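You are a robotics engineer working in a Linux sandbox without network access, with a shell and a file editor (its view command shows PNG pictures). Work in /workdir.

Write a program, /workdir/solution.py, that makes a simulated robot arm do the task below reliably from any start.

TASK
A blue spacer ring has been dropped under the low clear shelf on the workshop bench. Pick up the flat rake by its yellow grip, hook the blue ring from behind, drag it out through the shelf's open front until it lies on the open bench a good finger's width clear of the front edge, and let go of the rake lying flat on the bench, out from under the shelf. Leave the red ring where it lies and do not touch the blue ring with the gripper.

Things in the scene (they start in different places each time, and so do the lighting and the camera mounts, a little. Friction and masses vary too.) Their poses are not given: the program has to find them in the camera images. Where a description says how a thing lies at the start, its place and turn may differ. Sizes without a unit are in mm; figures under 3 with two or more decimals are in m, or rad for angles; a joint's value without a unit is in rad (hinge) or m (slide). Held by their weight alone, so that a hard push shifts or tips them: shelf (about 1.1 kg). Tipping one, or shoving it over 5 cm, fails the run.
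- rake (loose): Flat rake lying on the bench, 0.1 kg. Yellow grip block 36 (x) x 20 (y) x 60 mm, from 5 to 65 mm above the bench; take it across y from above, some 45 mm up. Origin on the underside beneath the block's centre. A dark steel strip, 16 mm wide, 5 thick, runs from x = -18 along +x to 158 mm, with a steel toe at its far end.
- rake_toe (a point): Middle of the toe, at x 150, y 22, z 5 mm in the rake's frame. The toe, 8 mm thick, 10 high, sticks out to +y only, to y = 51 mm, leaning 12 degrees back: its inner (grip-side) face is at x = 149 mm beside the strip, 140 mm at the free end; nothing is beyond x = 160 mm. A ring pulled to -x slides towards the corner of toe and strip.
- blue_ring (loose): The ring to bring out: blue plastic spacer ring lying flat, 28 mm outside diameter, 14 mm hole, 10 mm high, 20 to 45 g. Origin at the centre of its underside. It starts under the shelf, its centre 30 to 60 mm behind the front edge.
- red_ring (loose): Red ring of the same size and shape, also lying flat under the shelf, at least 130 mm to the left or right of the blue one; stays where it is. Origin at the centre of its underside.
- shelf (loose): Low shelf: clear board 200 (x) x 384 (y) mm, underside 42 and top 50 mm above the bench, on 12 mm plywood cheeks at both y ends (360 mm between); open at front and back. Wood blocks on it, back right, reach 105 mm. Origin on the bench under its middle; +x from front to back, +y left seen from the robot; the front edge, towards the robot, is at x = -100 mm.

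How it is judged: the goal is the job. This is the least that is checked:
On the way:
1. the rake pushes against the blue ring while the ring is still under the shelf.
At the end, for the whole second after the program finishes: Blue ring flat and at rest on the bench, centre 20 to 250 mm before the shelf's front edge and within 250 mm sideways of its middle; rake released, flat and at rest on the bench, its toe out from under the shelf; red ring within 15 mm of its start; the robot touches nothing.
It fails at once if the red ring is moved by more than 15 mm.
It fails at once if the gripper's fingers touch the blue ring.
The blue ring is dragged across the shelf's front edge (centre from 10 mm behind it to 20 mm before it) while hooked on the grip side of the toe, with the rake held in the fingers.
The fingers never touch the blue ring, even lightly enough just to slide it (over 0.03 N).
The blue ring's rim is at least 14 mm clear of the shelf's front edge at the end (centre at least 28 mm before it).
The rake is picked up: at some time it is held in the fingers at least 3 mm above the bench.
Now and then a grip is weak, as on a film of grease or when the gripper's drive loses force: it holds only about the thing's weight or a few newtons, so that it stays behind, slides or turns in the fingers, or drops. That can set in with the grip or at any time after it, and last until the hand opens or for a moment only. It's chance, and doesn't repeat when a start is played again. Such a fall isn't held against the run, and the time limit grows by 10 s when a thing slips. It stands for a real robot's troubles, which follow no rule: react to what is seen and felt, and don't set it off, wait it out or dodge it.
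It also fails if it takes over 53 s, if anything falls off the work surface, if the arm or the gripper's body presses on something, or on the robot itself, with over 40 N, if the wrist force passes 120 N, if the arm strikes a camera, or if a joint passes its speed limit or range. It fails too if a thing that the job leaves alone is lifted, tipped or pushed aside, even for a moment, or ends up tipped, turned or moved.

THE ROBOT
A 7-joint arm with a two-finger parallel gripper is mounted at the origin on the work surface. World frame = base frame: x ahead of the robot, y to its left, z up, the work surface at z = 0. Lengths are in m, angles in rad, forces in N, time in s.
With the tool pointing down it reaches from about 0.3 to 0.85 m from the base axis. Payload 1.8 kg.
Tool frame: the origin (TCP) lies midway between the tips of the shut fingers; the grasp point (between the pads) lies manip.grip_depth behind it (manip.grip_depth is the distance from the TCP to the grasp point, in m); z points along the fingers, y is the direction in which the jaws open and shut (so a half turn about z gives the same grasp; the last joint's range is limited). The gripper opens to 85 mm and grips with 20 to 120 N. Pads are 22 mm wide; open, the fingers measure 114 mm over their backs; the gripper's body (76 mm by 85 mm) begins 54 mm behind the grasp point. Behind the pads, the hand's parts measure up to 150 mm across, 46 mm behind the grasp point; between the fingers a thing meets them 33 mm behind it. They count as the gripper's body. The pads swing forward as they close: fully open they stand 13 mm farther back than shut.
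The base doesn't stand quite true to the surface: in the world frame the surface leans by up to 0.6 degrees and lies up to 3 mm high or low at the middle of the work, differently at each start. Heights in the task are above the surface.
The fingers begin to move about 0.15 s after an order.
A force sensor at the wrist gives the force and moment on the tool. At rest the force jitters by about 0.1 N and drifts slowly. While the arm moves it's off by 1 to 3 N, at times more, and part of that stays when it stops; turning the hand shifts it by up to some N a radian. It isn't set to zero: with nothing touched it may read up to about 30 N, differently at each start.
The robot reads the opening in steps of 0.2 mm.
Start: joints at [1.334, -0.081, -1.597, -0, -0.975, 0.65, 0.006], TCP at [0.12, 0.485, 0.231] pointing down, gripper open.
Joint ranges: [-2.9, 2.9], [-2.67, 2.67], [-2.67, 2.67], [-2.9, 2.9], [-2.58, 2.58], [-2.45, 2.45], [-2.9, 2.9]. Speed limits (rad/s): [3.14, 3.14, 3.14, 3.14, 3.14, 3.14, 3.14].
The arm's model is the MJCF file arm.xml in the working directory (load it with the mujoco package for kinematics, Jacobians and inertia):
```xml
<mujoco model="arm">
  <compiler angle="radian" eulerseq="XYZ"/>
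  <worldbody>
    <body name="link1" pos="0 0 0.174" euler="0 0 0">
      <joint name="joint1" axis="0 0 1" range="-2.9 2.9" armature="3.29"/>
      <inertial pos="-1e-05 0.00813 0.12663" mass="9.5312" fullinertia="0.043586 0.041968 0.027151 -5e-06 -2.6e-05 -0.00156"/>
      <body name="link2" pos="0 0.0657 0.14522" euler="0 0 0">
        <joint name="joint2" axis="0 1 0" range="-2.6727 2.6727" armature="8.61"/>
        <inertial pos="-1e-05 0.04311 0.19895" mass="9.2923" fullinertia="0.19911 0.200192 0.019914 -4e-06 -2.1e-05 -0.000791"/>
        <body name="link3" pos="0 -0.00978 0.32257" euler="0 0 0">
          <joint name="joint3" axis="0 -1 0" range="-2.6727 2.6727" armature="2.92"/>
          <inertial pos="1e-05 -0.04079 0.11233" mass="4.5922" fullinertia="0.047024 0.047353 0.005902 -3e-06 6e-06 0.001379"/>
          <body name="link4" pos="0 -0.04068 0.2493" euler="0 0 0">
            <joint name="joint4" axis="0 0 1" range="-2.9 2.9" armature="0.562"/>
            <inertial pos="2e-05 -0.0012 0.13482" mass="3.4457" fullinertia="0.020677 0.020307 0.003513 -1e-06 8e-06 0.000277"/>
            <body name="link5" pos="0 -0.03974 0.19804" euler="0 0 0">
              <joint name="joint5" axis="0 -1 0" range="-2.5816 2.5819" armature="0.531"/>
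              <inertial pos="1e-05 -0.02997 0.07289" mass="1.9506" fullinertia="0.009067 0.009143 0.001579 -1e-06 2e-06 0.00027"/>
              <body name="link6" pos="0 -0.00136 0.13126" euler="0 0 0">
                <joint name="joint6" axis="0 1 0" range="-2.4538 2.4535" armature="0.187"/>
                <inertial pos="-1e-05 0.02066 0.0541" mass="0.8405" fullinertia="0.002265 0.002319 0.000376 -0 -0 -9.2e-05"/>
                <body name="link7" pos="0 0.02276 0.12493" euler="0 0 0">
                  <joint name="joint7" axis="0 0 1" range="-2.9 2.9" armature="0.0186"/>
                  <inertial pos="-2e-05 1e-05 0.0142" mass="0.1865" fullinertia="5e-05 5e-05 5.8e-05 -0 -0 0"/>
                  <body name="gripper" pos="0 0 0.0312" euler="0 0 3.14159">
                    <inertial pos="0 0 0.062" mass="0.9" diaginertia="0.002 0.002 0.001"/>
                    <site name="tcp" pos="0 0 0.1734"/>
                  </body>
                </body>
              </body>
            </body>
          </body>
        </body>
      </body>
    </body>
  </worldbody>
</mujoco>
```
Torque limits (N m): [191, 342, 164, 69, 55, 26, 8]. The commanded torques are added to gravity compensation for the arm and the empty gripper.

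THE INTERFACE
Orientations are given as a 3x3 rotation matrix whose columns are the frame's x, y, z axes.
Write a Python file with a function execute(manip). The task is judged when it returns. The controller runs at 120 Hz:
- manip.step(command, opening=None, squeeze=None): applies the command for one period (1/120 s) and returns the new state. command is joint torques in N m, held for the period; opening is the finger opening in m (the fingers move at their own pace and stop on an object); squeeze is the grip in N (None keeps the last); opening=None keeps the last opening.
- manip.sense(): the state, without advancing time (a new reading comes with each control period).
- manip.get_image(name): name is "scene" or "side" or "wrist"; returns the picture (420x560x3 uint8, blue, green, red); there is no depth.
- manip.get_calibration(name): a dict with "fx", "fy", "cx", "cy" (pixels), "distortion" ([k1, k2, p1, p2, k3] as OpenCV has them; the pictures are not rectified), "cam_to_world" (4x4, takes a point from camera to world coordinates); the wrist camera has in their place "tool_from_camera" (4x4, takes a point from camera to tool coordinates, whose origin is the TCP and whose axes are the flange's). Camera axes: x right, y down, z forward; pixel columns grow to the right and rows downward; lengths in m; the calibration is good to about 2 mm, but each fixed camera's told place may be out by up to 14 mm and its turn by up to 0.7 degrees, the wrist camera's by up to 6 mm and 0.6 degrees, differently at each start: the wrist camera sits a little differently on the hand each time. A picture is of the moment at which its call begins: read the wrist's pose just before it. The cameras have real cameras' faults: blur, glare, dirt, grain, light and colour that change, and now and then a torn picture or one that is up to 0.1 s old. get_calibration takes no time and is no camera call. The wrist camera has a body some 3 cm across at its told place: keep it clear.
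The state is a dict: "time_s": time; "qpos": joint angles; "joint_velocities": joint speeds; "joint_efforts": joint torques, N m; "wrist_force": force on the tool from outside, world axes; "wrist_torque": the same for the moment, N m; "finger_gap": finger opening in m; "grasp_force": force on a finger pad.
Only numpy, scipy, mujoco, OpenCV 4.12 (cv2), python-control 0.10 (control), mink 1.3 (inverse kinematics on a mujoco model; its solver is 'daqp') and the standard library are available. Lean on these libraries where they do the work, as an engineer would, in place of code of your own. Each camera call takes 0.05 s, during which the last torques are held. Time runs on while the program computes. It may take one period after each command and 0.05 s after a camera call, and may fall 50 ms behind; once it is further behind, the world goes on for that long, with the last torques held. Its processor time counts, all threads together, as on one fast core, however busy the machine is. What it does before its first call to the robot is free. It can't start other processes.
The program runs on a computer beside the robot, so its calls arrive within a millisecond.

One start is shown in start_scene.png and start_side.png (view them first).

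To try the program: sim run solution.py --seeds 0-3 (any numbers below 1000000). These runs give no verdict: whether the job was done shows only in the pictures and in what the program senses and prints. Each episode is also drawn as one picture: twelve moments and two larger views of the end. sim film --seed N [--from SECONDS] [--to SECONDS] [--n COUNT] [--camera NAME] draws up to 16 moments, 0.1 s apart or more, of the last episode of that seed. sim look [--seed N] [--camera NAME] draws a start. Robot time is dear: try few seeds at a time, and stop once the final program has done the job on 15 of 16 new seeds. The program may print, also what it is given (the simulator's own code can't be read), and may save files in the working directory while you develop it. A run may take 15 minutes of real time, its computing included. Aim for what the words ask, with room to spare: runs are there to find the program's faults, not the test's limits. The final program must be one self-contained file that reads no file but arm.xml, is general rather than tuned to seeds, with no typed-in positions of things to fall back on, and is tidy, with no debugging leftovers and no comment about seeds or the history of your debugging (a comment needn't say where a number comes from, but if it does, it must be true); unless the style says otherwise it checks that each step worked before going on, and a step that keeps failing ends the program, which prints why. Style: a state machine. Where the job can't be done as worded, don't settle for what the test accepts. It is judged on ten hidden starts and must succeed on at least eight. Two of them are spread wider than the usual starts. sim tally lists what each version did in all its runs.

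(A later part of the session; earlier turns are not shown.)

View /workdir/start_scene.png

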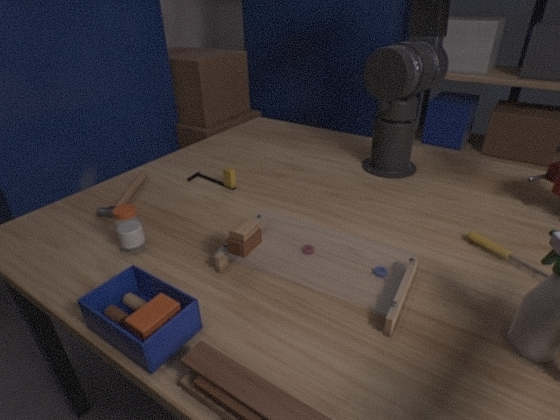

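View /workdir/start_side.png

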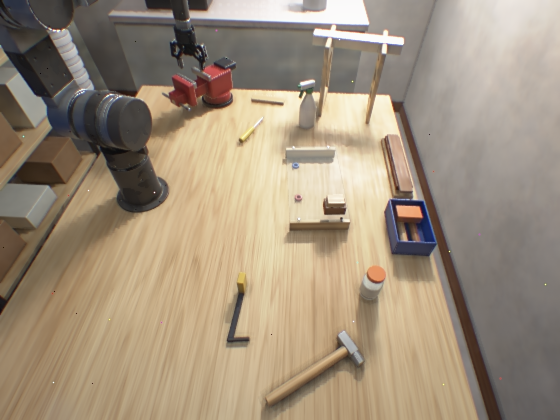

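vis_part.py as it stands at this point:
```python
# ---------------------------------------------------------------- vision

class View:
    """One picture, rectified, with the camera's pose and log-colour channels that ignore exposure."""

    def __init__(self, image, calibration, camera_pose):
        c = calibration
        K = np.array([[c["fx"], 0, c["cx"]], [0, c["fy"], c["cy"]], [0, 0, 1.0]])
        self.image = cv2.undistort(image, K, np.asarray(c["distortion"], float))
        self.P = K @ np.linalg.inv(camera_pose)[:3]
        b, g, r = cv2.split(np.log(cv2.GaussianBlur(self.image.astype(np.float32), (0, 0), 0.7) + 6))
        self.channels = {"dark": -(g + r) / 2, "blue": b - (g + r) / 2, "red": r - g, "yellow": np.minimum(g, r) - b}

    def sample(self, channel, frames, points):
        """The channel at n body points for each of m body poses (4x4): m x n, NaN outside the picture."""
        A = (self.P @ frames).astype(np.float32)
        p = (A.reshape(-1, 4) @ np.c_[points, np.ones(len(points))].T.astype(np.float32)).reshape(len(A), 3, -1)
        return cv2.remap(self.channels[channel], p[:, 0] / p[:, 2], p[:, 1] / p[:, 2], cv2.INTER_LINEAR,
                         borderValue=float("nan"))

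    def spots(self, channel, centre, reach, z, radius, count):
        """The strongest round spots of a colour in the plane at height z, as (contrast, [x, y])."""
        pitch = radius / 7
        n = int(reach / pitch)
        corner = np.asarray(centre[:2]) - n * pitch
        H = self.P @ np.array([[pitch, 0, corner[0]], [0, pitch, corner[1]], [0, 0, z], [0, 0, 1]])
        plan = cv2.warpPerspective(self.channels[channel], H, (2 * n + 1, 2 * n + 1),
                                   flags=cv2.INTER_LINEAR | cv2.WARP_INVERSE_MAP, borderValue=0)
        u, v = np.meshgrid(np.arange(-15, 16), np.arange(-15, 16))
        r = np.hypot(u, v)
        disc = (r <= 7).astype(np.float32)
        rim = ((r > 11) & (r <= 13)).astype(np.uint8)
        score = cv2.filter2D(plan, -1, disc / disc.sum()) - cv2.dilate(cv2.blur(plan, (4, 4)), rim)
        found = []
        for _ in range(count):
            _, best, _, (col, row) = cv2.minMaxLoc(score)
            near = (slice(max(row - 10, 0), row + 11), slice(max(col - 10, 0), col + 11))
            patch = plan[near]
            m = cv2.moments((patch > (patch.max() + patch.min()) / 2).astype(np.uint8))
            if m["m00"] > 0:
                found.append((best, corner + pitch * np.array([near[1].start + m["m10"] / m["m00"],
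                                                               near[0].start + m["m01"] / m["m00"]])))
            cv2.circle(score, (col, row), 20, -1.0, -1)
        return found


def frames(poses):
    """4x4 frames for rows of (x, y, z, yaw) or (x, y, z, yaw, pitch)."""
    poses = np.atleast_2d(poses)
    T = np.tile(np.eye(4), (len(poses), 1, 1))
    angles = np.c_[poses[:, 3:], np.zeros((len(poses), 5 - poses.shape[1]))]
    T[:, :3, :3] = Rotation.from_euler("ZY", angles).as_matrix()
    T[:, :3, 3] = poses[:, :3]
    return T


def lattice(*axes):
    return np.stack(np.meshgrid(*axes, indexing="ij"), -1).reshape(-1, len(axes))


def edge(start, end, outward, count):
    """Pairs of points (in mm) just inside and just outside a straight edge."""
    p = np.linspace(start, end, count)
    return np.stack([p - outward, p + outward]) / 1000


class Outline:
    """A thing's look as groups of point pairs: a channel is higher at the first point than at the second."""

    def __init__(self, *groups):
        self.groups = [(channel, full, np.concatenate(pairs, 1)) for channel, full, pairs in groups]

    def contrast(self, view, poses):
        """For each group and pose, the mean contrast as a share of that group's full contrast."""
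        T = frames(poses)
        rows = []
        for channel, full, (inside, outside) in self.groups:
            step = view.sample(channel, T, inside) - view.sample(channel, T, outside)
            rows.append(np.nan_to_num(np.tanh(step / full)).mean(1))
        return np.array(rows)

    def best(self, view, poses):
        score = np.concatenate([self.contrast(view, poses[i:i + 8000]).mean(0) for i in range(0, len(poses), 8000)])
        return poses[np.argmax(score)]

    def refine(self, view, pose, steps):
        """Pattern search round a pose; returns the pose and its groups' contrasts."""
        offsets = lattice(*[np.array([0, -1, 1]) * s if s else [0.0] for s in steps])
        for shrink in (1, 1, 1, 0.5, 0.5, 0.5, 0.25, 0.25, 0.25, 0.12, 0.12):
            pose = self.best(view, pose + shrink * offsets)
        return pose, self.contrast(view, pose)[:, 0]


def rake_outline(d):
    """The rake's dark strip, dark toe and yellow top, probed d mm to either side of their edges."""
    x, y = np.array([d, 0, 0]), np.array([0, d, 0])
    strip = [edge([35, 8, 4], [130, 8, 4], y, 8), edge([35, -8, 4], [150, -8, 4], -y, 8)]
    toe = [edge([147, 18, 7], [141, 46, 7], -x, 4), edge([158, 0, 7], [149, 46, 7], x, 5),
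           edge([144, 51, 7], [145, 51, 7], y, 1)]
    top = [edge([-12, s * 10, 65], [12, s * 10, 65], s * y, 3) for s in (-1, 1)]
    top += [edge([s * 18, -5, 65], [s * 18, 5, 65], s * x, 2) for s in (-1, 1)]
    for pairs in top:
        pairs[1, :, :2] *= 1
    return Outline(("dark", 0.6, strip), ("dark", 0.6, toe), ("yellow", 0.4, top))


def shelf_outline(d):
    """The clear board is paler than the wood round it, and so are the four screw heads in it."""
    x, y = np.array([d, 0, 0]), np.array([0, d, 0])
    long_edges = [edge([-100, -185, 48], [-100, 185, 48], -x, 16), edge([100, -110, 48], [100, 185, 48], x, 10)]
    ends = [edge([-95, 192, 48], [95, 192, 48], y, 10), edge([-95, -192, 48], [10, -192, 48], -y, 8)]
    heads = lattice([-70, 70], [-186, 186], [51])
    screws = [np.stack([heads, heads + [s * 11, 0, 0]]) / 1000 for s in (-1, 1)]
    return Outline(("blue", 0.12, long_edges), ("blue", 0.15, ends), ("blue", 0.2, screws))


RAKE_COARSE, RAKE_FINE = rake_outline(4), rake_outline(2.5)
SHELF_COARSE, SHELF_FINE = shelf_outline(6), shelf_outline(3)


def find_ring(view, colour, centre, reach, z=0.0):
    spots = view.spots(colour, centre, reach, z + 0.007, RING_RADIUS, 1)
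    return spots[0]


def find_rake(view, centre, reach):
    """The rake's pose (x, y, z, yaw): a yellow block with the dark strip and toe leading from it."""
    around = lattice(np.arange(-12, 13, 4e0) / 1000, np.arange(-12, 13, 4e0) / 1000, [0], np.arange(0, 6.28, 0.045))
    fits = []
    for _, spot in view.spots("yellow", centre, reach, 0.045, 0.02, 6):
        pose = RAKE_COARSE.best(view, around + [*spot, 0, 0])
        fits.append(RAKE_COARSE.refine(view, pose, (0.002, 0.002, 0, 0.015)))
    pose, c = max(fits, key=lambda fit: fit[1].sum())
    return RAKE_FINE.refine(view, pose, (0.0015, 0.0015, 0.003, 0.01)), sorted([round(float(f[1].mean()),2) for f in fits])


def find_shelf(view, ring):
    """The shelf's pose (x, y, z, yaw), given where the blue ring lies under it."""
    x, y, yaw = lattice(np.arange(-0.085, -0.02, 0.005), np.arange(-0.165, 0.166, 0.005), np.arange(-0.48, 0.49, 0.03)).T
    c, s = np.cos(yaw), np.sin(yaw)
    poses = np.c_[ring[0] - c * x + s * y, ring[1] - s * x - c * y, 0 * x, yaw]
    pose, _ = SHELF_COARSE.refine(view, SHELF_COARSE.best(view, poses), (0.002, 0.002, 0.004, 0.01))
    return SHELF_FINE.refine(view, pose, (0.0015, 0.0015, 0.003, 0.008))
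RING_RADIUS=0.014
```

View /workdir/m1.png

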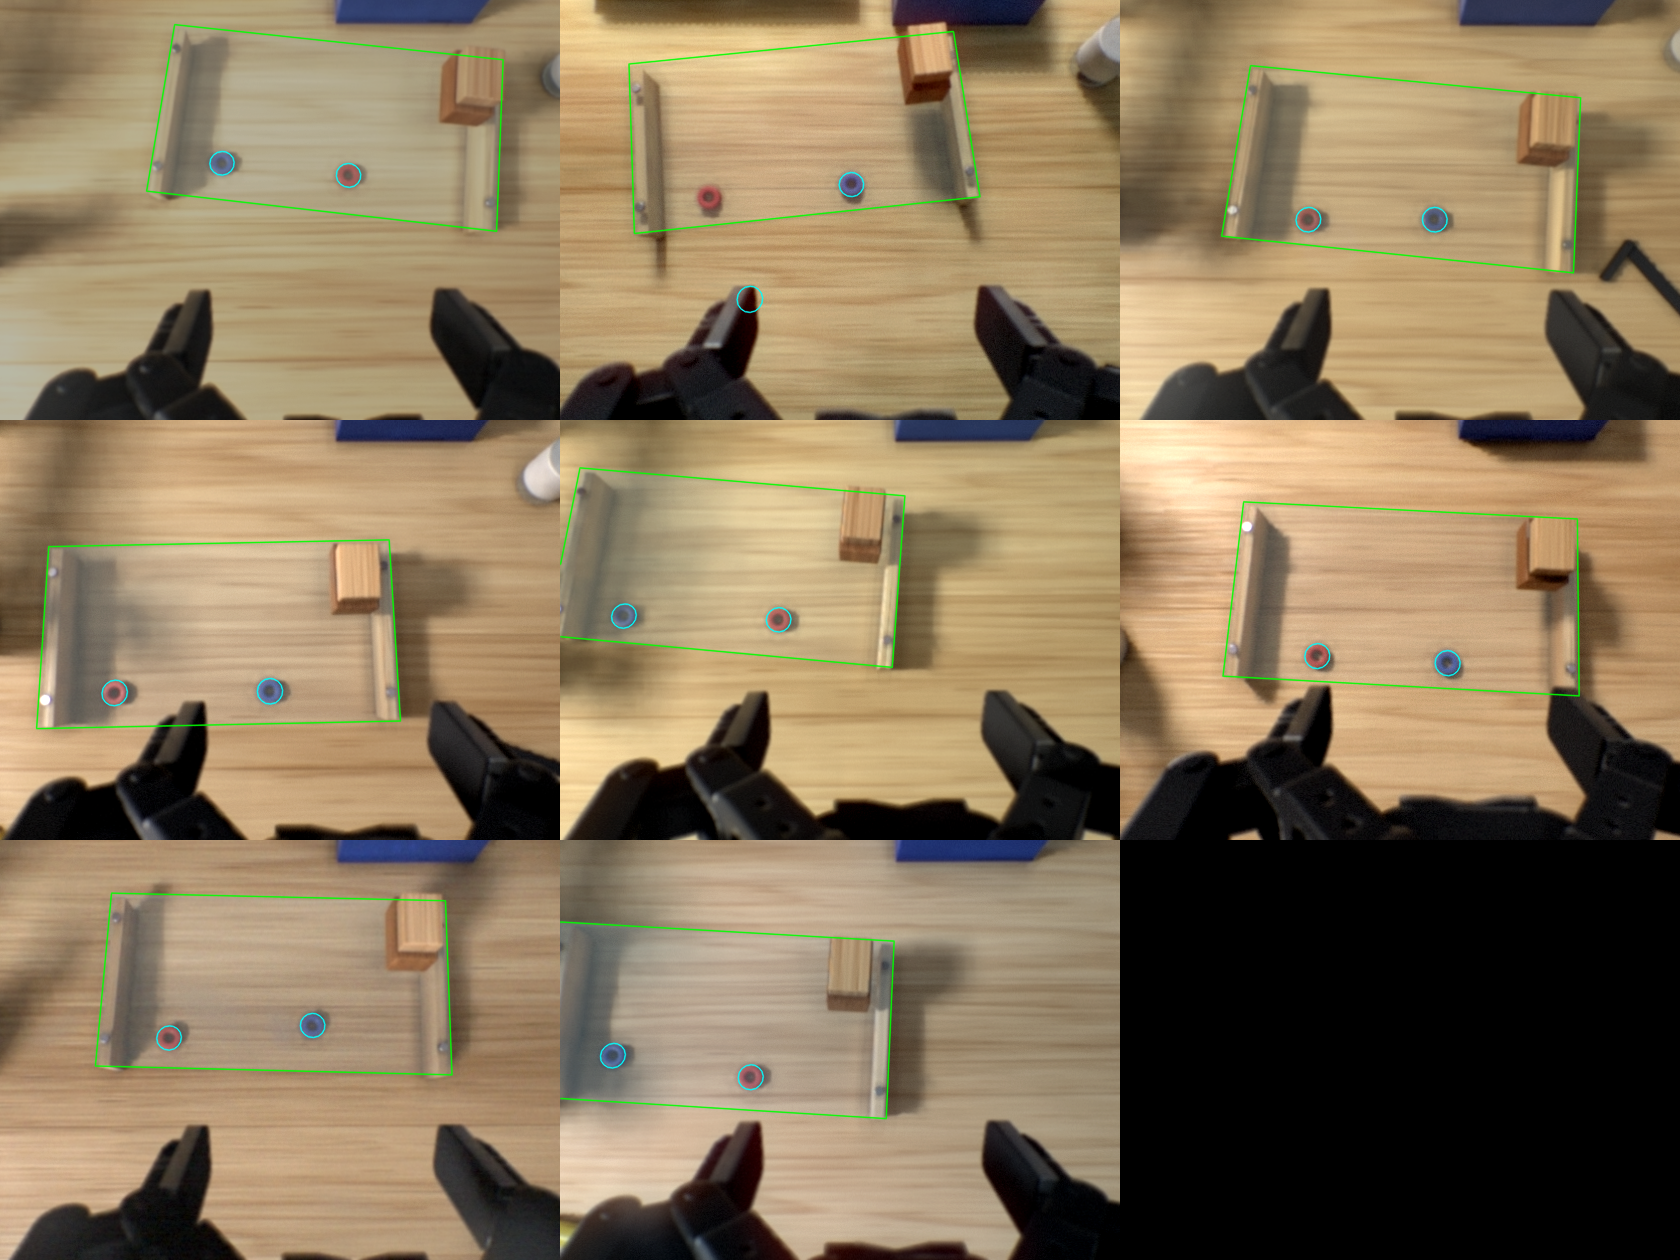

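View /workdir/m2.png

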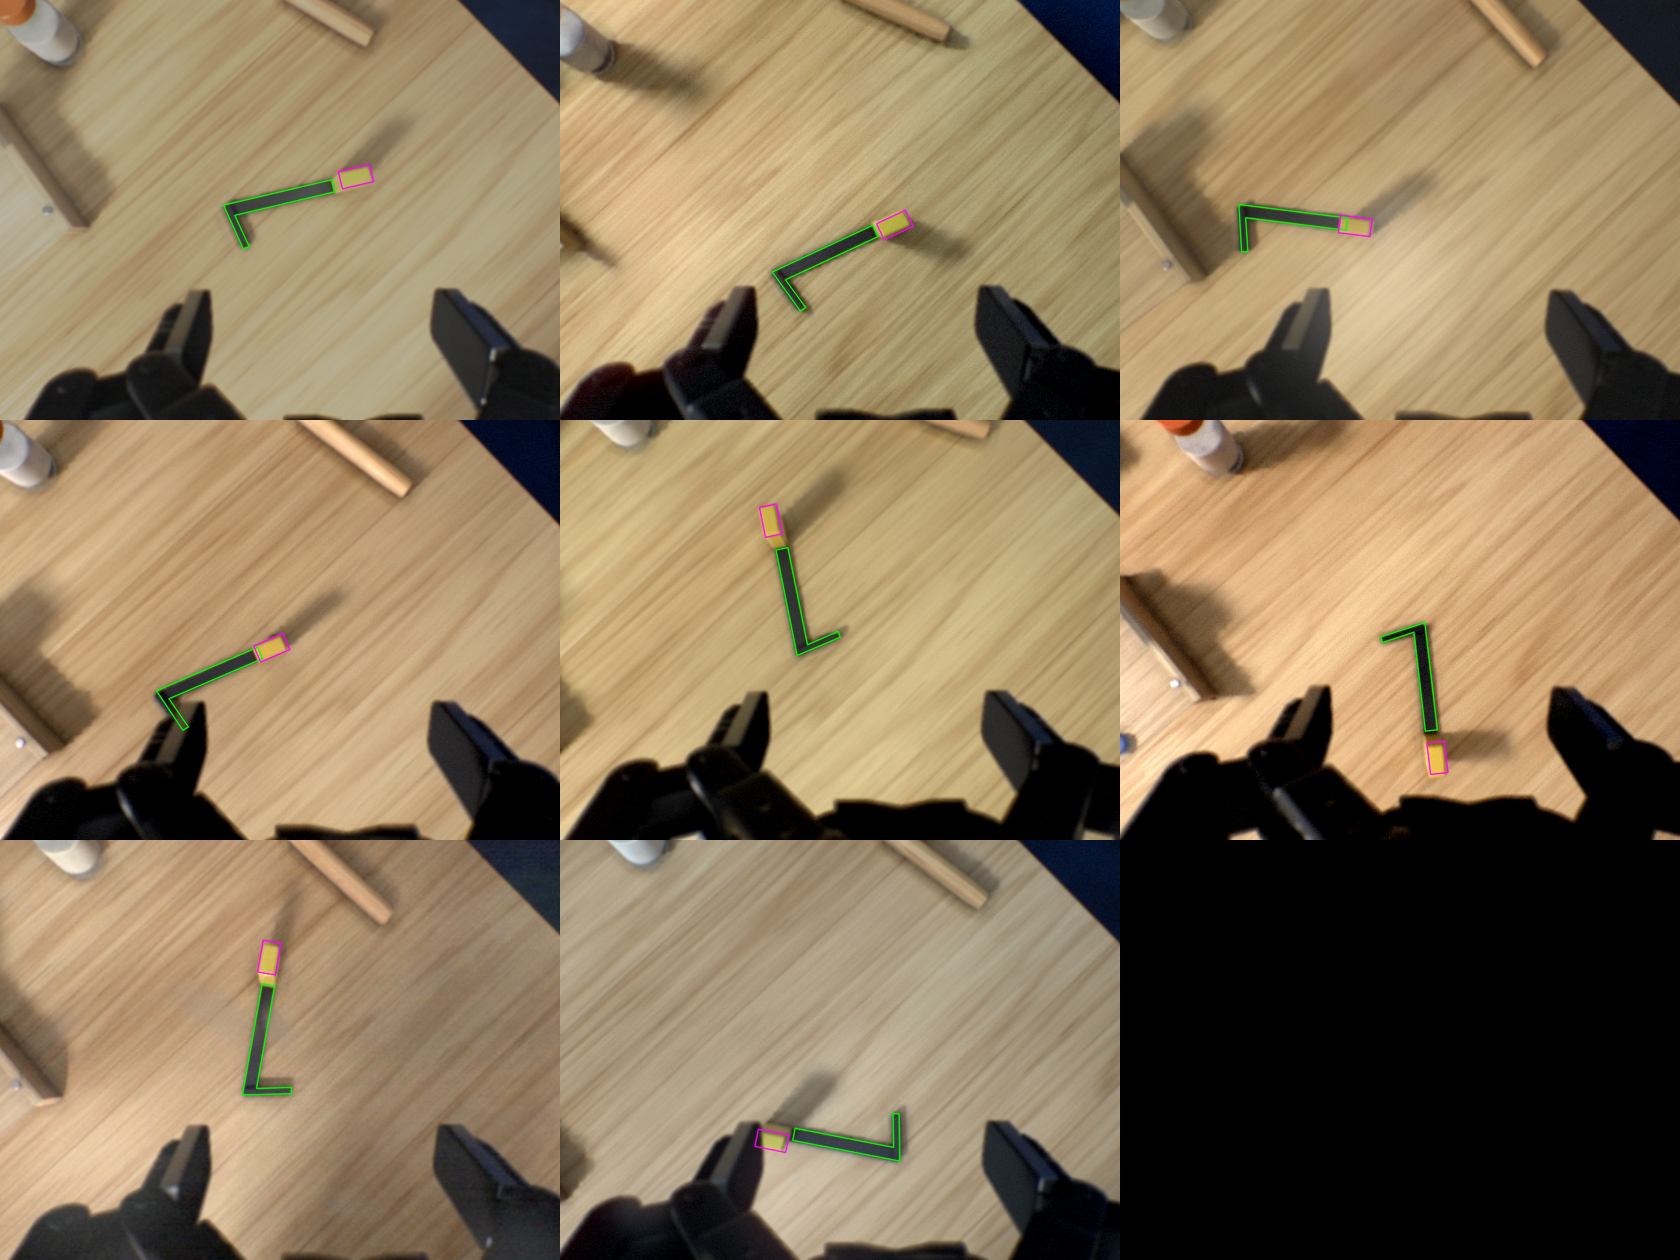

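```bash
cd /workdir; cat > solution.py <<'EOF'
"""Rake the blue ring out from under the clear shelf.

A state machine (class Job) drives the arm (class Arm) from what the cameras show (View, Outline).
Poses of things are (x, y, z, yaw); the hand's pose is its TCP's (x, y, z, yaw, tilt), where yaw is the
direction of the wrist camera's side of the hand and tilt swings the fingers towards that side.
"""
from collections import Counter

import cv2
import mink
import mujoco
import numpy as np
from scipy.spatial import ConvexHull
from scipy.spatial.transform import Rotation

DT = 1 / 120

# Sizes of the things, in their own frames.
RING_RADIUS = 0.014
SHELF_FRONT = -0.100
SHELF_HALF = np.array([0.100, 0.192])
CHEEK_INSIDE = 0.180
STRIP_HALF = 0.008
TOE_TIP = np.array([0.140, 0.051])
RAKE_END = 0.160
HOOKED_X = 0.132                # x of a hooked ring's centre in the rake's frame
GRIP_FRONT = 0.018
RAKE_FOOTPRINT = np.array([[-18, 0], [0, 30], [0, -30], [40, 0], [80, 0], [120, 0], [160, -8], [155, 25], [145, 52]]) / 1000
BASE_RADIUS = 0.11

# How the job is done.
GRIP_HEIGHT = 0.046
OPEN, APPROACH_OPEN, SQUEEZE = 0.085, 0.060, 90.0
FLY_HEIGHT = 0.018              # the toe is then above the rings and below the board
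SKIM_HEIGHT = 0.002
GAP = 0.012                     # room left between the rake and whatever it passes
DRAG_TO = SHELF_FRONT - 0.056
RING_CLEAR = SHELF_FRONT - 0.036
WRIST_TURN = 2.82               # usable turn of the hand from the radial direction
MAX_FAILURES = 3


class StepFailed(Exception):
    """A step did not work; the job goes on from the state `resume`."""

    def __init__(self, reason, resume):
        super().__init__(reason)
        self.resume = resume


# ---------------------------------------------------------------- geometry

def wrap(angle):
    return (angle + np.pi) % (2 * np.pi) - np.pi


def turned(xy, yaw):
    x, y = np.moveaxis(np.asarray(xy, float), -1, 0)
    return np.stack([np.cos(yaw) * x - np.sin(yaw) * y, np.sin(yaw) * x + np.cos(yaw) * y], -1)


def to_world(pose, xy):
    return pose[:2] + turned(xy, pose[3])


def to_local(pose, xy):
    return turned(xy - pose[:2], -pose[3])


def frames(poses):
    """4x4 frames for rows of (x, y, z, yaw) or (x, y, z, yaw, pitch)."""
    poses = np.atleast_2d(poses)
    T = np.tile(np.eye(4), (len(poses), 1, 1))
    angles = np.c_[poses[:, 3:], np.zeros((len(poses), 5 - poses.shape[1]))]
    T[:, :3, :3] = Rotation.from_euler("ZY", angles).as_matrix()
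    T[:, :3, 3] = poses[:, :3]
    return T


def tool_frame(hand):
    return frames(np.asarray(hand) * [1, 1, 1, 1, -1])[0] @ np.diag([1.0, -1, -1, 1])


def lattice(*axes):
    return np.stack(np.meshgrid(*axes, indexing="ij"), -1).reshape(-1, len(axes))


def bezier(start, via, goal, s):
    """Points at the fractions s of the curve from start to goal that is drawn towards via."""
    s = s[:, None]
    return (1 - s) ** 3 * start + 3 * s * (1 - s) * via[..., None, :] + s ** 3 * goal


def reachable_yaw(xy, heading, limit=WRIST_TURN):
    """The yaw nearest to heading that the last joint allows with the hand over xy."""
    radial = np.arctan2(xy[1], xy[0])
    return radial + np.clip(wrap(heading - radial), -limit, limit)


def plan_carry(start, goal, shelf):
    """The via pose of a low path for the held rake, or None if no path is clear.

    The path keeps off the shelf and the robot's base, and strays as little as it can from the
    stretch of bench between the base and the rake's two ends of travel.
    """
    low, high = np.minimum(start, goal)[:2] - 0.15, np.maximum(start, goal)[:2] + 0.15
    vias = lattice(np.linspace(low[0], high[0], 11), np.linspace(low[1], high[1], 11), [start[2]],
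                   np.linspace(start[3], goal[3], 5), [0])
    paths = bezier(start, vias, goal, np.linspace(0, 1, 25))
    swept = paths[:, :, None, :2] + turned(RAKE_FOOTPRINT, paths[:, :, None, 3])
    off_shelf = (np.abs(to_local(shelf, swept)) - SHELF_HALF).max(-1)
    room = np.minimum(off_shelf, np.linalg.norm(swept, axis=-1) - BASE_RADIUS).min(-1)
    radius = np.linalg.norm(paths[..., :2], axis=-1)
    turn = np.abs(paths[..., 3] - np.arctan2(paths[..., 1], paths[..., 0]))
    allowed = ((room.min(1) > min(GAP, room[0, 0]) - 0.002) & (turn.max(1) < max(WRIST_TURN, turn[0, 0]) + 0.02)
               & (radius.min(1) > min(0.32, radius[0, 0], radius[0, -1]) - 0.005))
    if not allowed.any():
        return None
    hull = ConvexHull(np.vstack([swept[0, 0], swept[0, -1], [0, 0]])).equations
    stray = (swept @ hull[:, :2].T + hull[:, 2]).max((1, 2, 3)).clip(0)
    length = np.linalg.norm(np.diff(paths[..., :2], axis=1), axis=-1).sum(1)
    cost = length + 3 * stray + 20 * (0.05 - room).clip(0).mean(1)
    return vias[np.argmin(np.where(allowed, cost, np.inf))]


# ---------------------------------------------------------------- vision

class View:
    """One rectified picture with its camera's pose, as log-colour channels that ignore exposure."""

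    def __init__(self, image, calibration, camera_pose):
        c = calibration
        K = np.array([[c["fx"], 0, c["cx"]], [0, c["fy"], c["cy"]], [0, 0, 1.0]])
        image = cv2.undistort(image, K, np.asarray(c["distortion"], float))
        b, g, r = cv2.split(np.log(cv2.GaussianBlur(image.astype(np.float32), (0, 0), 0.7) + 6))
        self.channels = {"dark": -(g + r) / 2, "blue": b - (g + r) / 2, "red": r - g, "yellow": np.minimum(g, r) - b}
        self.P = K @ np.linalg.inv(camera_pose)[:3]

    def sample(self, channel, body_frames, points):
        """The channel at n points of a body for each of its m frames: m x n, NaN outside the picture."""
        rows = (self.P @ body_frames).reshape(-1, 4).astype(np.float32)
        p = (rows @ np.c_[points, np.ones(len(points))].T.astype(np.float32)).reshape(len(body_frames), 3, -1)
        return cv2.remap(self.channels[channel], p[:, 0] / p[:, 2], p[:, 1] / p[:, 2], cv2.INTER_LINEAR,
                         borderValue=float("nan"))

    def spots(self, channel, centre, reach, z, radius, count):
        """The strongest round spots of a colour in the plane at height z, as (contrast, xy)."""
        pitch = radius / 7
        n = int(reach / pitch) + 15
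        corner = np.asarray(centre[:2]) - n * pitch
        H = self.P @ np.array([[pitch, 0, corner[0]], [0, pitch, corner[1]], [0, 0, z], [0, 0, 1]])
        plan = cv2.warpPerspective(self.channels[channel], H, (2 * n + 1, 2 * n + 1),
                                   flags=cv2.INTER_LINEAR | cv2.WARP_INVERSE_MAP, borderMode=cv2.BORDER_REPLICATE)
        r = np.hypot(*np.mgrid[-13:14, -13:14])
        disc, surround = (r <= 7).astype(np.float32), ((r > 11) & (r <= 13)).astype(np.uint8)
        inside = cv2.filter2D(plan, -1, disc / disc.sum())
        score = (inside - cv2.dilate(cv2.blur(plan, (4, 4)), surround))[15:-15, 15:-15].copy()
        found = []
        for _ in range(count):
            _, contrast, _, (col, row) = cv2.minMaxLoc(score)
            cv2.circle(score, (col, row), 20, -1.0, -1)
            _, _, _, peak = cv2.minMaxLoc(inside[row + 11:row + 20, col + 11:col + 20])
            found.append((contrast, corner + pitch * (np.array([col, row]) + 11 + peak)))
        return found

    def rings(self, colour, centre, reach, count=1):
        """Where rings of a colour lie within reach of centre, the most distinct first."""
        return [(contrast, xy) for contrast, xy in self.spots(colour, centre, reach, 0.007, RING_RADIUS, count)
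                if contrast > 0.07]


def edge(start, end, outward, count):
    """Pairs of points just inside and just outside a straight edge; the arguments are in mm."""
    p = np.linspace(start, end, count)
    return np.stack([p - outward, p + outward]) / 1000


class Outline:
    """A thing's look, as groups of point pairs: a channel is higher at the first point than at the second."""

    def __init__(self, *groups):
        self.groups = [(channel, scale, np.concatenate(pairs, 1)) for channel, scale, pairs in groups]

    def contrast(self, view, poses):
        """For each group and pose, how well the picture agrees, from -1 to 1."""
        T = frames(poses)
        return np.array([np.nan_to_num(np.tanh((view.sample(channel, T, inside) - view.sample(channel, T, outside))
                                               / scale)).mean(1)
                         for channel, scale, (inside, outside) in self.groups])

    def best(self, view, poses):
        score = [self.contrast(view, poses[i:i + 8000]).mean(0) for i in range(0, len(poses), 8000)]
        return poses[np.argmax(np.concatenate(score))]

    def refine(self, view, pose, steps):
        """Search round a pose in shrinking steps; returns the best pose and its agreement."""
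        offsets = lattice(*[[0, -step, step] if step else [0] for step in steps])
        for shrink in np.repeat([1, 0.5, 0.25, 0.12], 3):
            pose = self.best(view, pose + shrink * offsets)
        return pose, self.contrast(view, pose).mean()


def rake_outline(d):
    """The dark strip, the dark toe and the grip's yellow top, probed d mm to either side of their edges."""
    x, y, _ = d * np.eye(3)
    strip = [edge([35, 8, 4], [130, 8, 4], y, 8), edge([35, -8, 4], [150, -8, 4], -y, 8)]
    toe = [edge([147, 18, 7], [141, 46, 7], -x, 4), edge([158, 0, 7], [149, 46, 7], x, 5),
           edge([144, 51, 7], [144, 51, 7], y, 1)]
    top = [edge([-12, s * 10, 65], [12, s * 10, 65], s * y, 3) for s in (-1, 1)]
    top += [edge([s * 18, -5, 65], [s * 18, 5, 65], s * x, 2) for s in (-1, 1)]
    return Outline(("dark", 0.6, strip), ("dark", 0.6, toe), ("yellow", 0.4, top))


def held_outline(d):
    """What the wrist camera sees of the rake in the fingers: the grip's front and top, and some strip."""
    x, y, z = d * np.eye(3)
    strip = [edge([28, s * 8, 4], [95, s * 8, 4], s * y, 12) for s in (-1, 1)]
    sides = [edge([18, s * 10, 8], [18, s * 10, 62], s * y, 8) for s in (-1, 1)]
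    ends = [edge([18, -6, 5], [18, 6, 5], x - z, 6), edge([-18, -7, 65], [-18, 7, 65], -x, 6)]
    return Outline(("dark", 1.0, strip), ("yellow", 0.7, sides), ("yellow", 1.0, ends))


def shelf_outline(d):
    """The clear board is bluer than the wood round it, and its four screw heads are bluer still."""
    x, y, _ = d * np.eye(3)
    long_edges = [edge([-100, -185, 48], [-100, 185, 48], -x, 16), edge([100, -110, 48], [100, 185, 48], x, 10)]
    ends = [edge([-95, 192, 48], [95, 192, 48], y, 10), edge([-95, -192, 48], [10, -192, 48], -y, 8)]
    heads = lattice([-70, 70], [-186, 186], [51])
    screws = [np.stack([heads, heads + [s * 11, 0, 0]]) / 1000 for s in (-1, 1)]
    return Outline(("blue", 0.12, long_edges), ("blue", 0.15, ends), ("blue", 0.2, screws))


RAKE_COARSE, RAKE_FINE = rake_outline(4), rake_outline(2.5)
HELD_COARSE, HELD_FINE = held_outline(3), held_outline(0.8)
SHELF_COARSE, SHELF_FINE = shelf_outline(6), shelf_outline(3)


def find_rake(view, centre, reach):
    """The pose of a yellow block with the strip and toe leading from it, or None."""
    shifts = np.linspace(-0.012, 0.012, 7)
    around = lattice(shifts, shifts, [0], np.arange(-np.pi, np.pi, 0.045))
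    fits = [RAKE_COARSE.refine(view, RAKE_COARSE.best(view, around + [*spot, 0, 0]), (0.002, 0.002, 0, 0.015))
            for _, spot in view.spots("yellow", centre, reach, 0.045, 0.02, 8)]
    pose, agreement = max(fits, key=lambda fit: fit[1])
    return RAKE_FINE.refine(view, pose, (0.0015, 0.0015, 0, 0.01))[0] if agreement > 0.44 else None


def find_held_rake(view):
    """The rake's (x, y, z, yaw, pitch) relative to its ideal place in the fingers, or None."""
    shifts = np.linspace(-0.012, 0.012, 9)
    pose = HELD_COARSE.best(view, lattice(shifts, shifts, shifts, [0], np.linspace(-0.06, 0.18, 5)))
    pose, _ = HELD_COARSE.refine(view, pose, (0.0015, 0.0015, 0.002, 0.015, 0.03))
    pose, agreement = HELD_FINE.refine(view, pose, (0.0008, 0.0005, 0.0012, 0.008, 0.02))
    return pose if agreement > 0.3 else None


def find_shelf(view, ring):
    """The shelf's pose, given where the blue ring lies behind its front edge, or None."""
    trials = lattice(np.arange(-0.085, -0.02, 0.005), np.arange(-0.165, 0.166, 0.005), np.arange(-0.48, 0.49, 0.03))
    yaw = trials[:, 2]
    return fit_shelf(view, SHELF_COARSE.best(view, np.c_[ring - turned(trials[:, :2], yaw), 0 * yaw, yaw]))


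def fit_shelf(view, pose):
    pose, _ = SHELF_COARSE.refine(view, pose, (0.002, 0.002, 0.004, 0.01))
    pose, agreement = SHELF_FINE.refine(view, pose, (0.0015, 0.0015, 0.003, 0.008))
    return pose if agreement > 0.27 else None


# ---------------------------------------------------------------- arm

class Arm:
    """Moves the hand along smooth paths: differential IK, then inertia-scaled PID on the joints."""

    BANDWIDTH = np.array([24, 24, 26, 30, 30, 34, 40.0])
    FRICTION = np.array([5, 11, 7.5, 1.3, 2.0, 0.75, 0.3])
    MAX_TORQUE = 0.6 * np.array([191, 342, 164, 69, 55, 26, 8])
    TURN_SPEED = 1.9

    def __init__(self, manip):
        self.manip = manip
        self.model = mujoco.MjModel.from_xml_path("arm.xml")
        self.data = mujoco.MjData(self.model)
        self.inertia = np.zeros((7, 7))
        self.state = manip.sense()
        self.ik = mink.Configuration(self.model, np.array(self.state["qpos"], float))
        self.tool_task = mink.FrameTask("tcp", "site", position_cost=1.0, orientation_cost=0.5)
        self.posture_task = mink.PostureTask(self.model, np.array([0.2, 1, 3, 1, 1, 1, 0.2]) * 1e-3)
        self.posture_task.set_target(self.ik.q)
        self.limits = [mink.ConfigurationLimit(self.model, min_distance_from_limits=0.03)]
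        self.q_ref, self.v_ref, self.integral = self.ik.q, np.zeros(7), np.zeros(7)
        self.force = np.array(self.state["wrist_force"], float)
        self.fingers = {}
        T = self.tool_pose()
        self.hand = np.array([*T[:3, 3], np.arctan2(T[1, 0], T[0, 0]), np.arcsin(T[2, 0])])

    def tool_pose(self):
        self.data.qpos[:] = self.state["qpos"]
        mujoco.mj_kinematics(self.model, self.data)
        T = np.eye(4)
        T[:3, :3], T[:3, 3] = self.data.site("tcp").xmat.reshape(3, 3), self.data.site("tcp").xpos
        return T

    def set_fingers(self, opening):
        self.fingers = {"opening": opening, "squeeze": SQUEEZE}

    def command(self, torque):
        self.state = self.manip.step(np.clip(torque, -self.MAX_TORQUE, self.MAX_TORQUE), **self.fingers)
        self.force += 0.3 * (self.state["wrist_force"] - self.force)

    def step(self, hand=None):
        """One control period, towards a new pose of the hand or holding the last."""
        if hand is not None:
            self.hand = hand
            self.tool_task.set_target(mink.SE3.from_matrix(tool_frame(hand)))
            self.ik.integrate_inplace(mink.solve_ik(self.ik, [self.tool_task, self.posture_task], DT, "daqp",
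                                                    damping=1e-4, limits=self.limits), DT)
        v_ref = (self.ik.q - self.q_ref) / DT
        q, v = np.array(self.state["qpos"]), np.array(self.state["joint_velocities"])
        error = self.q_ref - q
        self.integral = np.clip(self.integral + error * DT, -0.004, 0.004)
        acceleration = (np.clip((v_ref - self.v_ref) / DT, -15, 15) + self.BANDWIDTH ** 2 * (error + 5 * self.integral)
                        + 1.6 * self.BANDWIDTH * ((v_ref + self.v_ref) / 2 - v))
        self.q_ref, self.v_ref = self.ik.q, v_ref
        self.data.qpos[:] = q
        mujoco.mj_forward(self.model, self.data)
        mujoco.mj_fullM(self.model, self.data, self.inertia)
        self.command(self.inertia @ acceleration + self.FRICTION * np.tanh(v_ref / 0.01))

    def hold(self, seconds):
        for _ in range(round(seconds / DT)):
            self.step()

    def move(self, goal, speed, via=None, max_force=np.inf, carry_on=lambda: True):
        """Move at up to `speed`. Returns False if the force or `carry_on` cut the move short."""
        start, goal = self.hand, np.asarray(goal, float)

        def path(count):
            u = np.linspace(0, 1, count + 1)
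            s = u ** 3 * (10 - 15 * u + 6 * u ** 2)
            return start + s[:, None] * (goal - start) if via is None else bezier(start, via, goal, s)

        sketch = path(50)
        rate = 50 * np.diff(sketch, axis=0)
        wrist_rate = rate[:, 3] - 50 * np.diff(np.arctan2(sketch[:, 1], sketch[:, 0]))
        peak = np.linalg.norm(rate[:, :3], axis=1).max()
        seconds = max(0.25, peak / speed, 1.2 * np.sqrt(peak), np.abs([wrist_rate, 2 * rate[:, 4]]).max() / self.TURN_SPEED)
        free_force = self.force.copy()
        poses = path(int(seconds / DT))[1:]
        for i, hand in enumerate(poses):
            self.step(hand)
            if np.linalg.norm(self.force - free_force) > max_force:
                self.brake(poses[i:], 6)
                return False
            if not carry_on():
                self.brake(poses[i:], 24)
                return False
        return True

    def brake(self, poses, periods):
        """Slow to a stop along the rest of a path."""
        for index in np.cumsum(np.linspace(1, 0, periods + 1)[1:]):
            self.step(np.array([np.interp(index, np.arange(len(poses)), column) for column in poses.T]))

    def move_to_height(self, z, speed, **guards):
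        return self.move([*self.hand[:2], z, *self.hand[3:]], speed, **guards)

    def touch_down(self, lowest):
        """Sink slowly until something pushes back; returns the TCP's height there, or None."""
        self.hold(0.08)
        free_force = self.force[2]
        while self.hand[2] > lowest:
            self.step(self.hand - [0, 0, 0.016 * DT, 0, 0])
            if self.force[2] - free_force > 5:
                return self.tool_pose()[2, 3]
        return None

    def picture(self, camera):
        """A picture with the arm at rest, left to gravity compensation and friction while it is studied."""
        if np.any(self.v_ref):
            self.hold(0.16)
        self.command(np.zeros(7))
        self.integral[:] = 0
        tool = self.tool_pose()
        image = self.manip.get_image(camera)
        self.state = self.manip.sense()
        return image, self.manip.get_calibration(camera), tool

    def look(self, camera):
        image, calibration, tool = self.picture(camera)
        pose = tool @ calibration["tool_from_camera"] if camera == "wrist" else calibration["cam_to_world"]
        return View(image, calibration, np.asarray(pose))


# ---------------------------------------------------------------- the job

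class Job:
    """Each state is a method that does one step, checks it, and returns the next state."""

    def __init__(self, manip):
        self.arm = Arm(manip)
        self.grasp_z = GRIP_HEIGHT - manip.grip_depth
        self.camera = np.asarray(manip.get_calibration("wrist")["tool_from_camera"])
        self.shelf = self.blue = self.red = self.rake = None
        self.held = None            # the rake's place in the fingers, as seen when it was gripped
        self.floor = self.grasp_z   # the TCP's height at which the held rake lies on the bench
        self.ring_disturbed = False

    def run(self):
        state, failures = self.survey, Counter()
        while state:
            try:
                state = state()
            except StepFailed as failure:
                name = state.__name__
                failures[name] += 1
                print(f"{self.arm.state['time_s']:.1f} s, {name}: {failure}")
                if failures[name] > MAX_FAILURES:
                    print(f"Giving up: the step '{name}' keeps failing.")
                    self.let_go()
                    return
                state = failure.resume

    # -- helpers

    def look_from_above(self, xy, height, yaw, tilt):
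        """Bring the wrist camera to a height over xy and take a picture."""
        hand = np.array([0, 0, 0, yaw, tilt])
        hand[:3] = [*xy, height] - (tool_frame(hand) @ self.camera)[:3, 3]
        self.arm.move(hand, 0.7)
        return self.arm.look("wrist")

    def look_at_shelf(self, xy):
        return self.look_from_above(xy - [0.07, 0], 0.47, 0.0, 0.45)

    def find_red(self, view):
        """The red ring, looked for along the front half of the shelf."""
        found = view.rings("red", to_world(self.shelf, [-0.04, 0]), 0.18, count=4)
        return next((xy for _, xy in found if np.all(np.abs(to_local(self.shelf, xy) - [-0.04, 0]) < [0.06, 0.17])), None)

    def see_held(self):
        image, calibration, _ = self.arm.picture("wrist")
        return find_held_rake(View(image, calibration, tool_frame([0, 0, self.grasp_z, 0, 0]) @ self.camera))

    def gripping(self):
        return 0.016 < self.arm.state["finger_gap"] < 0.024

    def check_grip(self):
        """Fails if the rake has slid or drooped in the fingers in two pictures running."""
        for _ in range(2):
            seen = self.see_held() if self.gripping() else None
            if seen is not None:
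                slide, _, sink, _, droop = seen - self.held
                if abs(slide) < 0.004 and abs(sink) < 0.004 and abs(droop) < 0.045:
                    return
        raise StepFailed("the rake has slipped in the fingers", self.recover)

    def rake_pose(self):
        """Where the held rake is."""
        return np.array([*to_world(self.arm.hand, self.held[:2]), 0, self.arm.hand[3]])

    def hand_for(self, xy, height):
        """The hand's pose that holds the rake square to the shelf, with its origin at xy in the shelf's frame."""
        return np.array([*to_world(self.shelf, xy - self.held[:2]), self.floor + height, self.shelf[3], 0])

    def move_rake(self, hand, speed, via=None, max_force=14):
        if not self.arm.move(hand, speed, via, max_force, self.gripping):
            raise StepFailed("the rake met something" if self.gripping() else "the rake has left the fingers",
                             self.recover)

    def feel_bench(self, doubt):
        """Set the rake down on the bench, which is within `doubt` of the height last known."""
        self.arm.move_to_height(self.floor + doubt, 0.1, max_force=8)
        floor = self.arm.touch_down(self.floor - doubt)
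        if floor is None:
            raise StepFailed("the rake did not meet the bench", self.recover)
        self.floor = floor

    def route(self):
        """In the shelf's frame: the x behind the ring, the y of the way in, and the y at which to drag."""
        ring_x, ring_y = to_local(self.shelf, self.blue)
        depth = min(ring_x + RING_RADIUS + GAP - TOE_TIP[0], SHELF_FRONT - GRIP_FRONT - GAP)
        right, left = -CHEEK_INSIDE + STRIP_HALF + GAP, CHEEK_INSIDE - TOE_TIP[1] - GAP
        red_y = to_local(self.shelf, self.red)[1]
        if red_y < ring_y:
            right = max(right, red_y + RING_RADIUS + STRIP_HALF + GAP)
        lane = np.clip(ring_y - RING_RADIUS - GAP - TOE_TIP[1], right, left)
        hook = np.clip(ring_y - RING_RADIUS - STRIP_HALF - 0.004, right, left)
        return depth, lane, hook

    def let_go(self):
        """Lower the rake if it is in the air, open the fingers and rise clear of its grip."""
        arm = self.arm
        if arm.hand[2] < 0.1:
            if self.gripping() and arm.hand[2] > self.floor + 0.001:
                arm.touch_down(self.floor - 0.002)
            arm.set_fingers(APPROACH_OPEN)
            for _ in range(120):
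                arm.step()
                if arm.state["finger_gap"] > 0.045:
                    break
            arm.move_to_height(0.1, 0.4)
        arm.set_fingers(OPEN)

    # -- states

    def survey(self):
        """Find the blue ring roughly, and the rake if it shows, with the fixed cameras."""
        side, scene = self.arm.look("side"), self.arm.look("scene")
        reach_centre = np.array([0.575, 0])
        seen = [view.rings("blue", reach_centre, 0.45, count=3) for view in (side, scene)]
        votes = [(sum(c for c, other in seen[0] + seen[1] if np.linalg.norm(other - xy) < 0.05), xy)
                 for _, xy in seen[0] + seen[1] if 0.3 < np.linalg.norm(xy) < 0.9]
        if not votes:
            raise StepFailed("no blue ring in sight", self.survey)
        self.blue = max(votes, key=lambda vote: vote[0])[1]
        self.rake = find_rake(side, reach_centre, 0.7)
        return self.measure_shelf

    def measure_shelf(self):
        """Measure the blue ring from above it, then the shelf and the red ring from above the shelf."""
        view = self.look_at_shelf(self.blue - [0, 0.02])
        found = view.rings("blue", self.blue, 0.06)
        if not found:
            raise StepFailed("the wrist camera does not see the blue ring", self.survey)
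        self.blue = found[0][1]
        shelf = find_shelf(view, self.blue)
        aim = self.blue * [1, 0.7] if shelf is None else np.array([self.blue[0], shelf[1]])
        view = self.look_at_shelf(aim)
        self.shelf = find_shelf(view, self.blue)
        if self.shelf is None:
            raise StepFailed("the shelf's outline is not clear", self.measure_shelf)
        self.red = self.find_red(view)
        if self.red is None:
            raise StepFailed("the red ring is not in sight", self.measure_shelf)
        return self.search_rake if self.rake is None else self.measure_rake

    def search_rake(self):
        """Look for the rake with the side camera, then with the wrist camera along an arc over the bench."""
        self.rake = find_rake(self.arm.look("side"), np.array([0.575, 0]), 0.7)
        for bearing in (0.0, -0.5, -1.0):
            if self.rake is None:
                xy = turned([0.4, 0], bearing)
                self.rake = find_rake(self.look_from_above(xy, 0.52, bearing, 0.4), xy, 0.35)
        if self.rake is None:
            raise StepFailed("no rake lying flat in sight", self.search_rake)
        return self.measure_rake

    def measure_rake(self):
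        yaw = reachable_yaw(self.rake, self.rake[3], WRIST_TURN - 0.1)
        view = self.look_from_above(to_world(self.rake, [0.05, 0]), 0.34, yaw, 0.3)
        rake = find_rake(view, self.rake, 0.15)
        if rake is None:
            raise StepFailed("the wrist camera does not see the rake", self.search_rake)
        near, self.rake = np.linalg.norm(rake[:2] - self.rake[:2]) < 0.06, rake
        return self.grasp if near else self.measure_rake

    def grasp(self):
        """Take the grip from above. At a heading just beyond the wrist's range, the jaws turn the rake."""
        arm = self.arm
        self.floor = self.grasp_z
        arm.set_fingers(APPROACH_OPEN)
        arm.move([*self.rake[:2], 0.09, reachable_yaw(self.rake, self.rake[3]), 0], 0.4)
        if not arm.move_to_height(self.grasp_z, 0.15, max_force=12):
            raise StepFailed("the fingers met something on the way down", self.recover)
        arm.set_fingers(0.0)
        for _ in range(180):
            arm.step()
            if arm.state["finger_gap"] < 0.016 or (self.gripping() and arm.state["grasp_force"] > 0.5 * SQUEEZE):
                break
        arm.hold(0.2)
        self.held = self.see_held() if self.gripping() else None
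        if self.held is None:
            raise StepFailed("the rake is not square in the fingers", self.recover)
        return self.lift

    def lift(self):
        self.move_rake(self.arm.hand + [0, 0, FLY_HEIGHT, 0, 0], 0.1)
        self.check_grip()
        rake = self.rake_pose()
        toe = to_local(self.shelf, to_world(rake, [RAKE_END, 0]))
        at_shelf = toe[0] > SHELF_FRONT - GAP and abs(toe[1]) < CHEEK_INSIDE and abs(wrap(rake[3] - self.shelf[3])) < 0.5
        return self.reach_in if at_shelf else self.carry

    def carry(self):
        """Bring the rake in front of the shelf, pointing at it, and feel the bench's height there."""
        _, lane, _ = self.route()
        goal = self.hand_for(np.array([SHELF_FRONT - RAKE_END - 2 * GAP, lane]), FLY_HEIGHT)
        self.arm.command(np.zeros(7))
        via = plan_carry(self.arm.hand, goal, self.shelf)
        if via is None:
            raise StepFailed("no clear way to the shelf's front", self.recover)
        self.move_rake(goal, 0.35, via, max_force=25)
        self.check_grip()
        self.feel_bench(0.009)
        self.move_rake(self.hand_for(to_local(self.shelf, self.rake_pose()[:2]), FLY_HEIGHT), 0.1, max_force=np.inf)
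        self.check_grip()
        return self.reach_in

    def reach_in(self):
        """Pass the toe by the ring's right, or over the ring where a cheek leaves no room, and lower it."""
        depth, lane, _ = self.route()
        self.ring_disturbed = True
        x, y = to_local(self.shelf, self.rake_pose()[:2])
        if abs(y - lane) > 0.003:
            self.move_rake(self.hand_for(np.array([x, lane]), FLY_HEIGHT), 0.15)
        self.move_rake(self.hand_for(np.array([depth, lane]), FLY_HEIGHT), 0.16)
        self.check_grip()
        expected = self.floor
        self.feel_bench(0.006)
        if self.floor > expected + 0.005:
            self.floor = expected
            raise StepFailed("the rake came down on something", self.recover)
        return self.hook

    def hook(self):
        """Slide the toe sideways behind the ring."""
        depth, lane, hook = self.route()
        self.move_rake(self.hand_for(np.array([depth, lane]), SKIM_HEIGHT), 0.05, max_force=np.inf)
        self.move_rake(self.hand_for(np.array([depth, hook]), SKIM_HEIGHT), 0.1)
        self.check_grip()
        return self.drag

    def drag(self):
        _, _, hook = self.route()
        self.move_rake(self.hand_for(np.array([DRAG_TO - HOOKED_X, hook]), SKIM_HEIGHT), 0.1)
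        self.check_grip()
        return self.release

    def release(self):
        """Ease the rake off the ring, lay it on the bench and let go."""
        self.move_rake(self.hand_for(to_local(self.shelf, self.rake_pose()[:2]) + [0.005, -0.005], SKIM_HEIGHT), 0.05)
        self.feel_bench(0.004)
        self.rake = self.rake_pose()
        self.let_go()
        return self.inspect

    def inspect(self):
        """Look at the result from above, and go back to the rake if the job is not done."""
        view = self.look_at_shelf(to_world(self.rake, [HOOKED_X, 0.02]))
        shelf = fit_shelf(view, self.shelf)
        self.shelf = self.shelf if shelf is None else shelf
        found = view.rings("blue", to_world(self.shelf, [-0.1, to_local(self.shelf, self.blue)[1]]), 0.1)
        if not found:
            raise StepFailed("the blue ring is not in sight", self.inspect)
        self.blue, self.ring_disturbed = found[0][1], False
        rake = find_rake(view, self.rake, 0.1)
        if rake is None:
            raise StepFailed("the rake is not seen lying flat", self.inspect)
        self.rake = rake
        ring_x = to_local(self.shelf, self.blue)[0]
        toe_x = to_local(self.shelf, to_world(rake, RAKE_FOOTPRINT))[:, 0].max()
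        if ring_x > RING_CLEAR or toe_x > SHELF_FRONT - 0.005:
            raise StepFailed("the ring or the toe is not yet clear of the shelf", self.measure_rake)
        red = self.find_red(view)
        red_note = "not in view" if red is None else f"{1000 * np.linalg.norm(red - self.red):.0f} mm from its start"
        print(f"Done: the blue ring's centre is {1000 * (SHELF_FRONT - ring_x):.0f} mm and the toe "
              f"{1000 * (SHELF_FRONT - toe_x):.0f} mm before the shelf's front edge; the red ring is {red_note}.")
        return None

    def recover(self):
        """Put the rake down, open the hand and look afresh."""
        if self.held is not None and self.gripping():
            self.rake = self.rake_pose()
        self.let_go()
        self.held = None
        return self.inspect if self.ring_disturbed else self.measure_rake


def execute(manip):
    cv2.setNumThreads(1)
    Job(manip).run()
EOF
cat > dbg_tail.py <<'EOF'


import pickle as _pk, time as _tm
_LOG={'shots':[],'log':[],'ev':[]}
def _wrap():
    np.set_printoptions(precision=4,suppress=True,linewidth=170)
    pic=Arm.picture
    def picture(self,cam):
        r=pic(self,cam); _LOG['shots'].append((cam,self.state['time_s'],_LOG['ev'][-1][1],r)); return r
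    Arm.picture=picture
    cmd=Arm.command
    def command(self,t):
        cmd(self,t); s=self.state
        _LOG['log'].append(np.r_[s['time_s'],self.hand,self.q_ref,s['qpos'],s['wrist_force'],s['wrist_torque'],s['finger_gap'],s['grasp_force']])
    Arm.command=command
    sh=Job.see_held
    def see_held(self):
        r=sh(self); print('    held',None if r is None else (r*1000).round(1),'gap %.1f F %.0f floor %.1f'%(self.arm.state['finger_gap']*1e3,self.arm.state['grasp_force'],self.floor*1e3)); return r
    Job.see_held=see_held
    for n in 'survey measure_shelf search_rake measure_rake grasp lift carry reach_in hook drag release inspect recover'.split():
        def mk(n,f):
            def g(self):
                _LOG['ev'].append((self.arm.state['time_s'],n)); 
                print('%.1f %s'%(self.arm.state['time_s'],n), *([self.shelf,to_local(self.shelf,self.blue),to_local(self.shelf,self.red),self.rake] if n=='grasp' else []))
                return f(self)
            g.__name__=n; return g
        setattr(Job,n,mk(n,getattr(Job,n)))
_ex=execute
def execute(manip):
    _wrap()
    try: _ex(manip)
    finally:
        _LOG['log']=np.array(_LOG['log']); fn='data/r_%d.pkl'%(_tm.time()*1000%1e8); print(fn); _pk.dump(_LOG,open(fn,'wb'))
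EOF
cat > t2.py <<'EOF'
from solution import *
import time
np.set_printoptions(precision=2,suppress=True,linewidth=170)
class M:
    grip_depth=.0187
    def __init__(s): s.q=np.array([1.334,-0.0755,-1.61,0.0014,-0.977,0.65,0.006]); s.Q=[]
    def sense(s): return dict(qpos=s.q,joint_velocities=np.zeros(7),wrist_force=np.zeros(3))
    def step(s,t,**k): s.q=s.a.q_ref; s.Q.append(s.q); return s.sense()
m=M(); a=Arm(m); m.a=a
for h in ([.45,.3,.31,0,.45],[.45,0,.31,0,.45],[.3,-.3,.18,-.78+1.57,.3],[.3,-.3,.18,-.78+2.72,.3],[.6,-.45,.18,-.64-2.72,.3],[.62,-.5,.03,-.68-2.82,0],[.3,-.15,.18,-.4,.3],[.3,0,.18,0,.3],[.29,0,.03,0,0],[.27,0,.03,0,0],[.38,0,.31,0,.45]):
    m.Q=[m.q]; t=time.time(); a.move(h,.7); t=time.time()-t; Q=np.array(m.Q); a.tool_pose()
    print(h,m.q,'T %.1f'%(len(Q)/120),'vmax',abs(np.diff(Q,axis=0)).max(0)*120,'err %.1f'%(1e3*np.linalg.norm(a.tool_pose()[:3,3]-h[:3])),'ms %.2f'%(t/len(Q)*1e3), a.data.xpos[5:7].ravel())
EOF
python t2.py
```

```text
[0.45, 0.3, 0.31, 0, 0.45] [ 0.87 -0.29 -1.71 -0.34 -1.07  0.36  0.87] T 1.0 vmax [1.03 0.83 0.48 0.84 0.28 0.63 1.66] err 0.0 ms 0.15 [0.24 0.25 0.71 0.32 0.29 0.61]
[0.45, 0, 0.31, 0, 0.45] [ 0.01 -0.62 -1.88 -0.01 -1.34  0.09  0.01] T 0.9 vmax [1.99 0.92 0.55 0.83 0.57 0.57 1.96] err 0.0 ms 0.14 [ 0.24 -0.02  0.72  0.31 -0.02  0.61]
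[0.3, -0.3, 0.18, 0.79, 0.3] [-1.09 -0.13 -1.74  0.29 -1.31  0.32 -1.87] T 1.6 vmax [1.63 0.82 0.36 0.78 0.27 0.35 2.4 ] err 0.0 ms 0.14 [ 0.17 -0.37  0.61  0.21 -0.38  0.49]
[0.3, -0.3, 0.18, 1.9400000000000002, 0.3] [-0.88  0.05 -1.58  0.1  -1.11  0.69 -2.81] T 1.1 vmax [0.38 0.39 0.37 0.34 0.26 0.55 1.53] err 0.0 ms 0.14 [ 0.28 -0.37  0.61  0.32 -0.41  0.49]
[0.6, -0.45, 0.18, -3.3600000000000003, 0.3] [-0.59  0.94 -0.66 -0.11  0.01  1.83  2.76] T 5.4 vmax [0.61 0.67 0.68 0.78 0.76 1.16 2.63] err 0.1 ms 0.14 [ 0.57 -0.42  0.5   0.68 -0.49  0.5 ]
[0.62, -0.5, 0.03, -3.5, 0] [-0.67  0.86 -1.02 -0.    0.04  1.3   2.83] T 0.7 vmax [0.24 0.31 1.11 0.32 0.33 1.4  0.21] err 0.0 ms 0.14 [ 0.51 -0.44  0.39  0.61 -0.52  0.36]
[0.3, -0.15, 0.18, -0.4, 0.3] [-0.49 -0.72 -2.15  0.03 -1.64 -0.23 -0.09] T 2.9 vmax [0.32 1.19 0.92 0.3  1.25 1.11 1.69] err 0.0 ms 0.14 [ 0.19 -0.13  0.63  0.2  -0.13  0.49]
[0.3, 0, 0.18, 0, 0.3] [ 0.02 -0.82 -2.2  -0.01 -1.76 -0.29  0.02] T 0.6 vmax [1.57 0.42 0.21 0.13 0.37 0.16 0.43] err 0.0 ms 0.14 [ 0.2  -0.02  0.63  0.2  -0.02  0.49]
[0.29, 0, 0.03, 0, 0] [ 0.01 -0.29 -2.19  0.   -1.56 -0.32  0.01] T 0.6 vmax [0.03 1.6  0.18 0.02 0.69 0.13 0.02] err 0.0 ms 0.14 [ 0.33 -0.02  0.48  0.29 -0.02  0.36]
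[0.27, 0, 0.03, 0, 0] [ 0.01 -0.34 -2.23  0.   -1.62 -0.37  0.01] T 0.3 vmax [0.01 0.41 0.34 0.   0.34 0.27 0.01] err 0.0 ms 0.14 [ 0.32 -0.02  0.48  0.27 -0.02  0.36]
[0.38, 0, 0.31, 0, 0.45] [ 0.02 -0.72 -1.9  -0.01 -1.68 -0.17  0.02] T 0.9 vmax [0.01 0.92 0.79 0.02 0.48 0.44 0.01] err 0.0 ms 0.14 [ 0.2  -0.02  0.73  0.24 -0.02  0.61]
```

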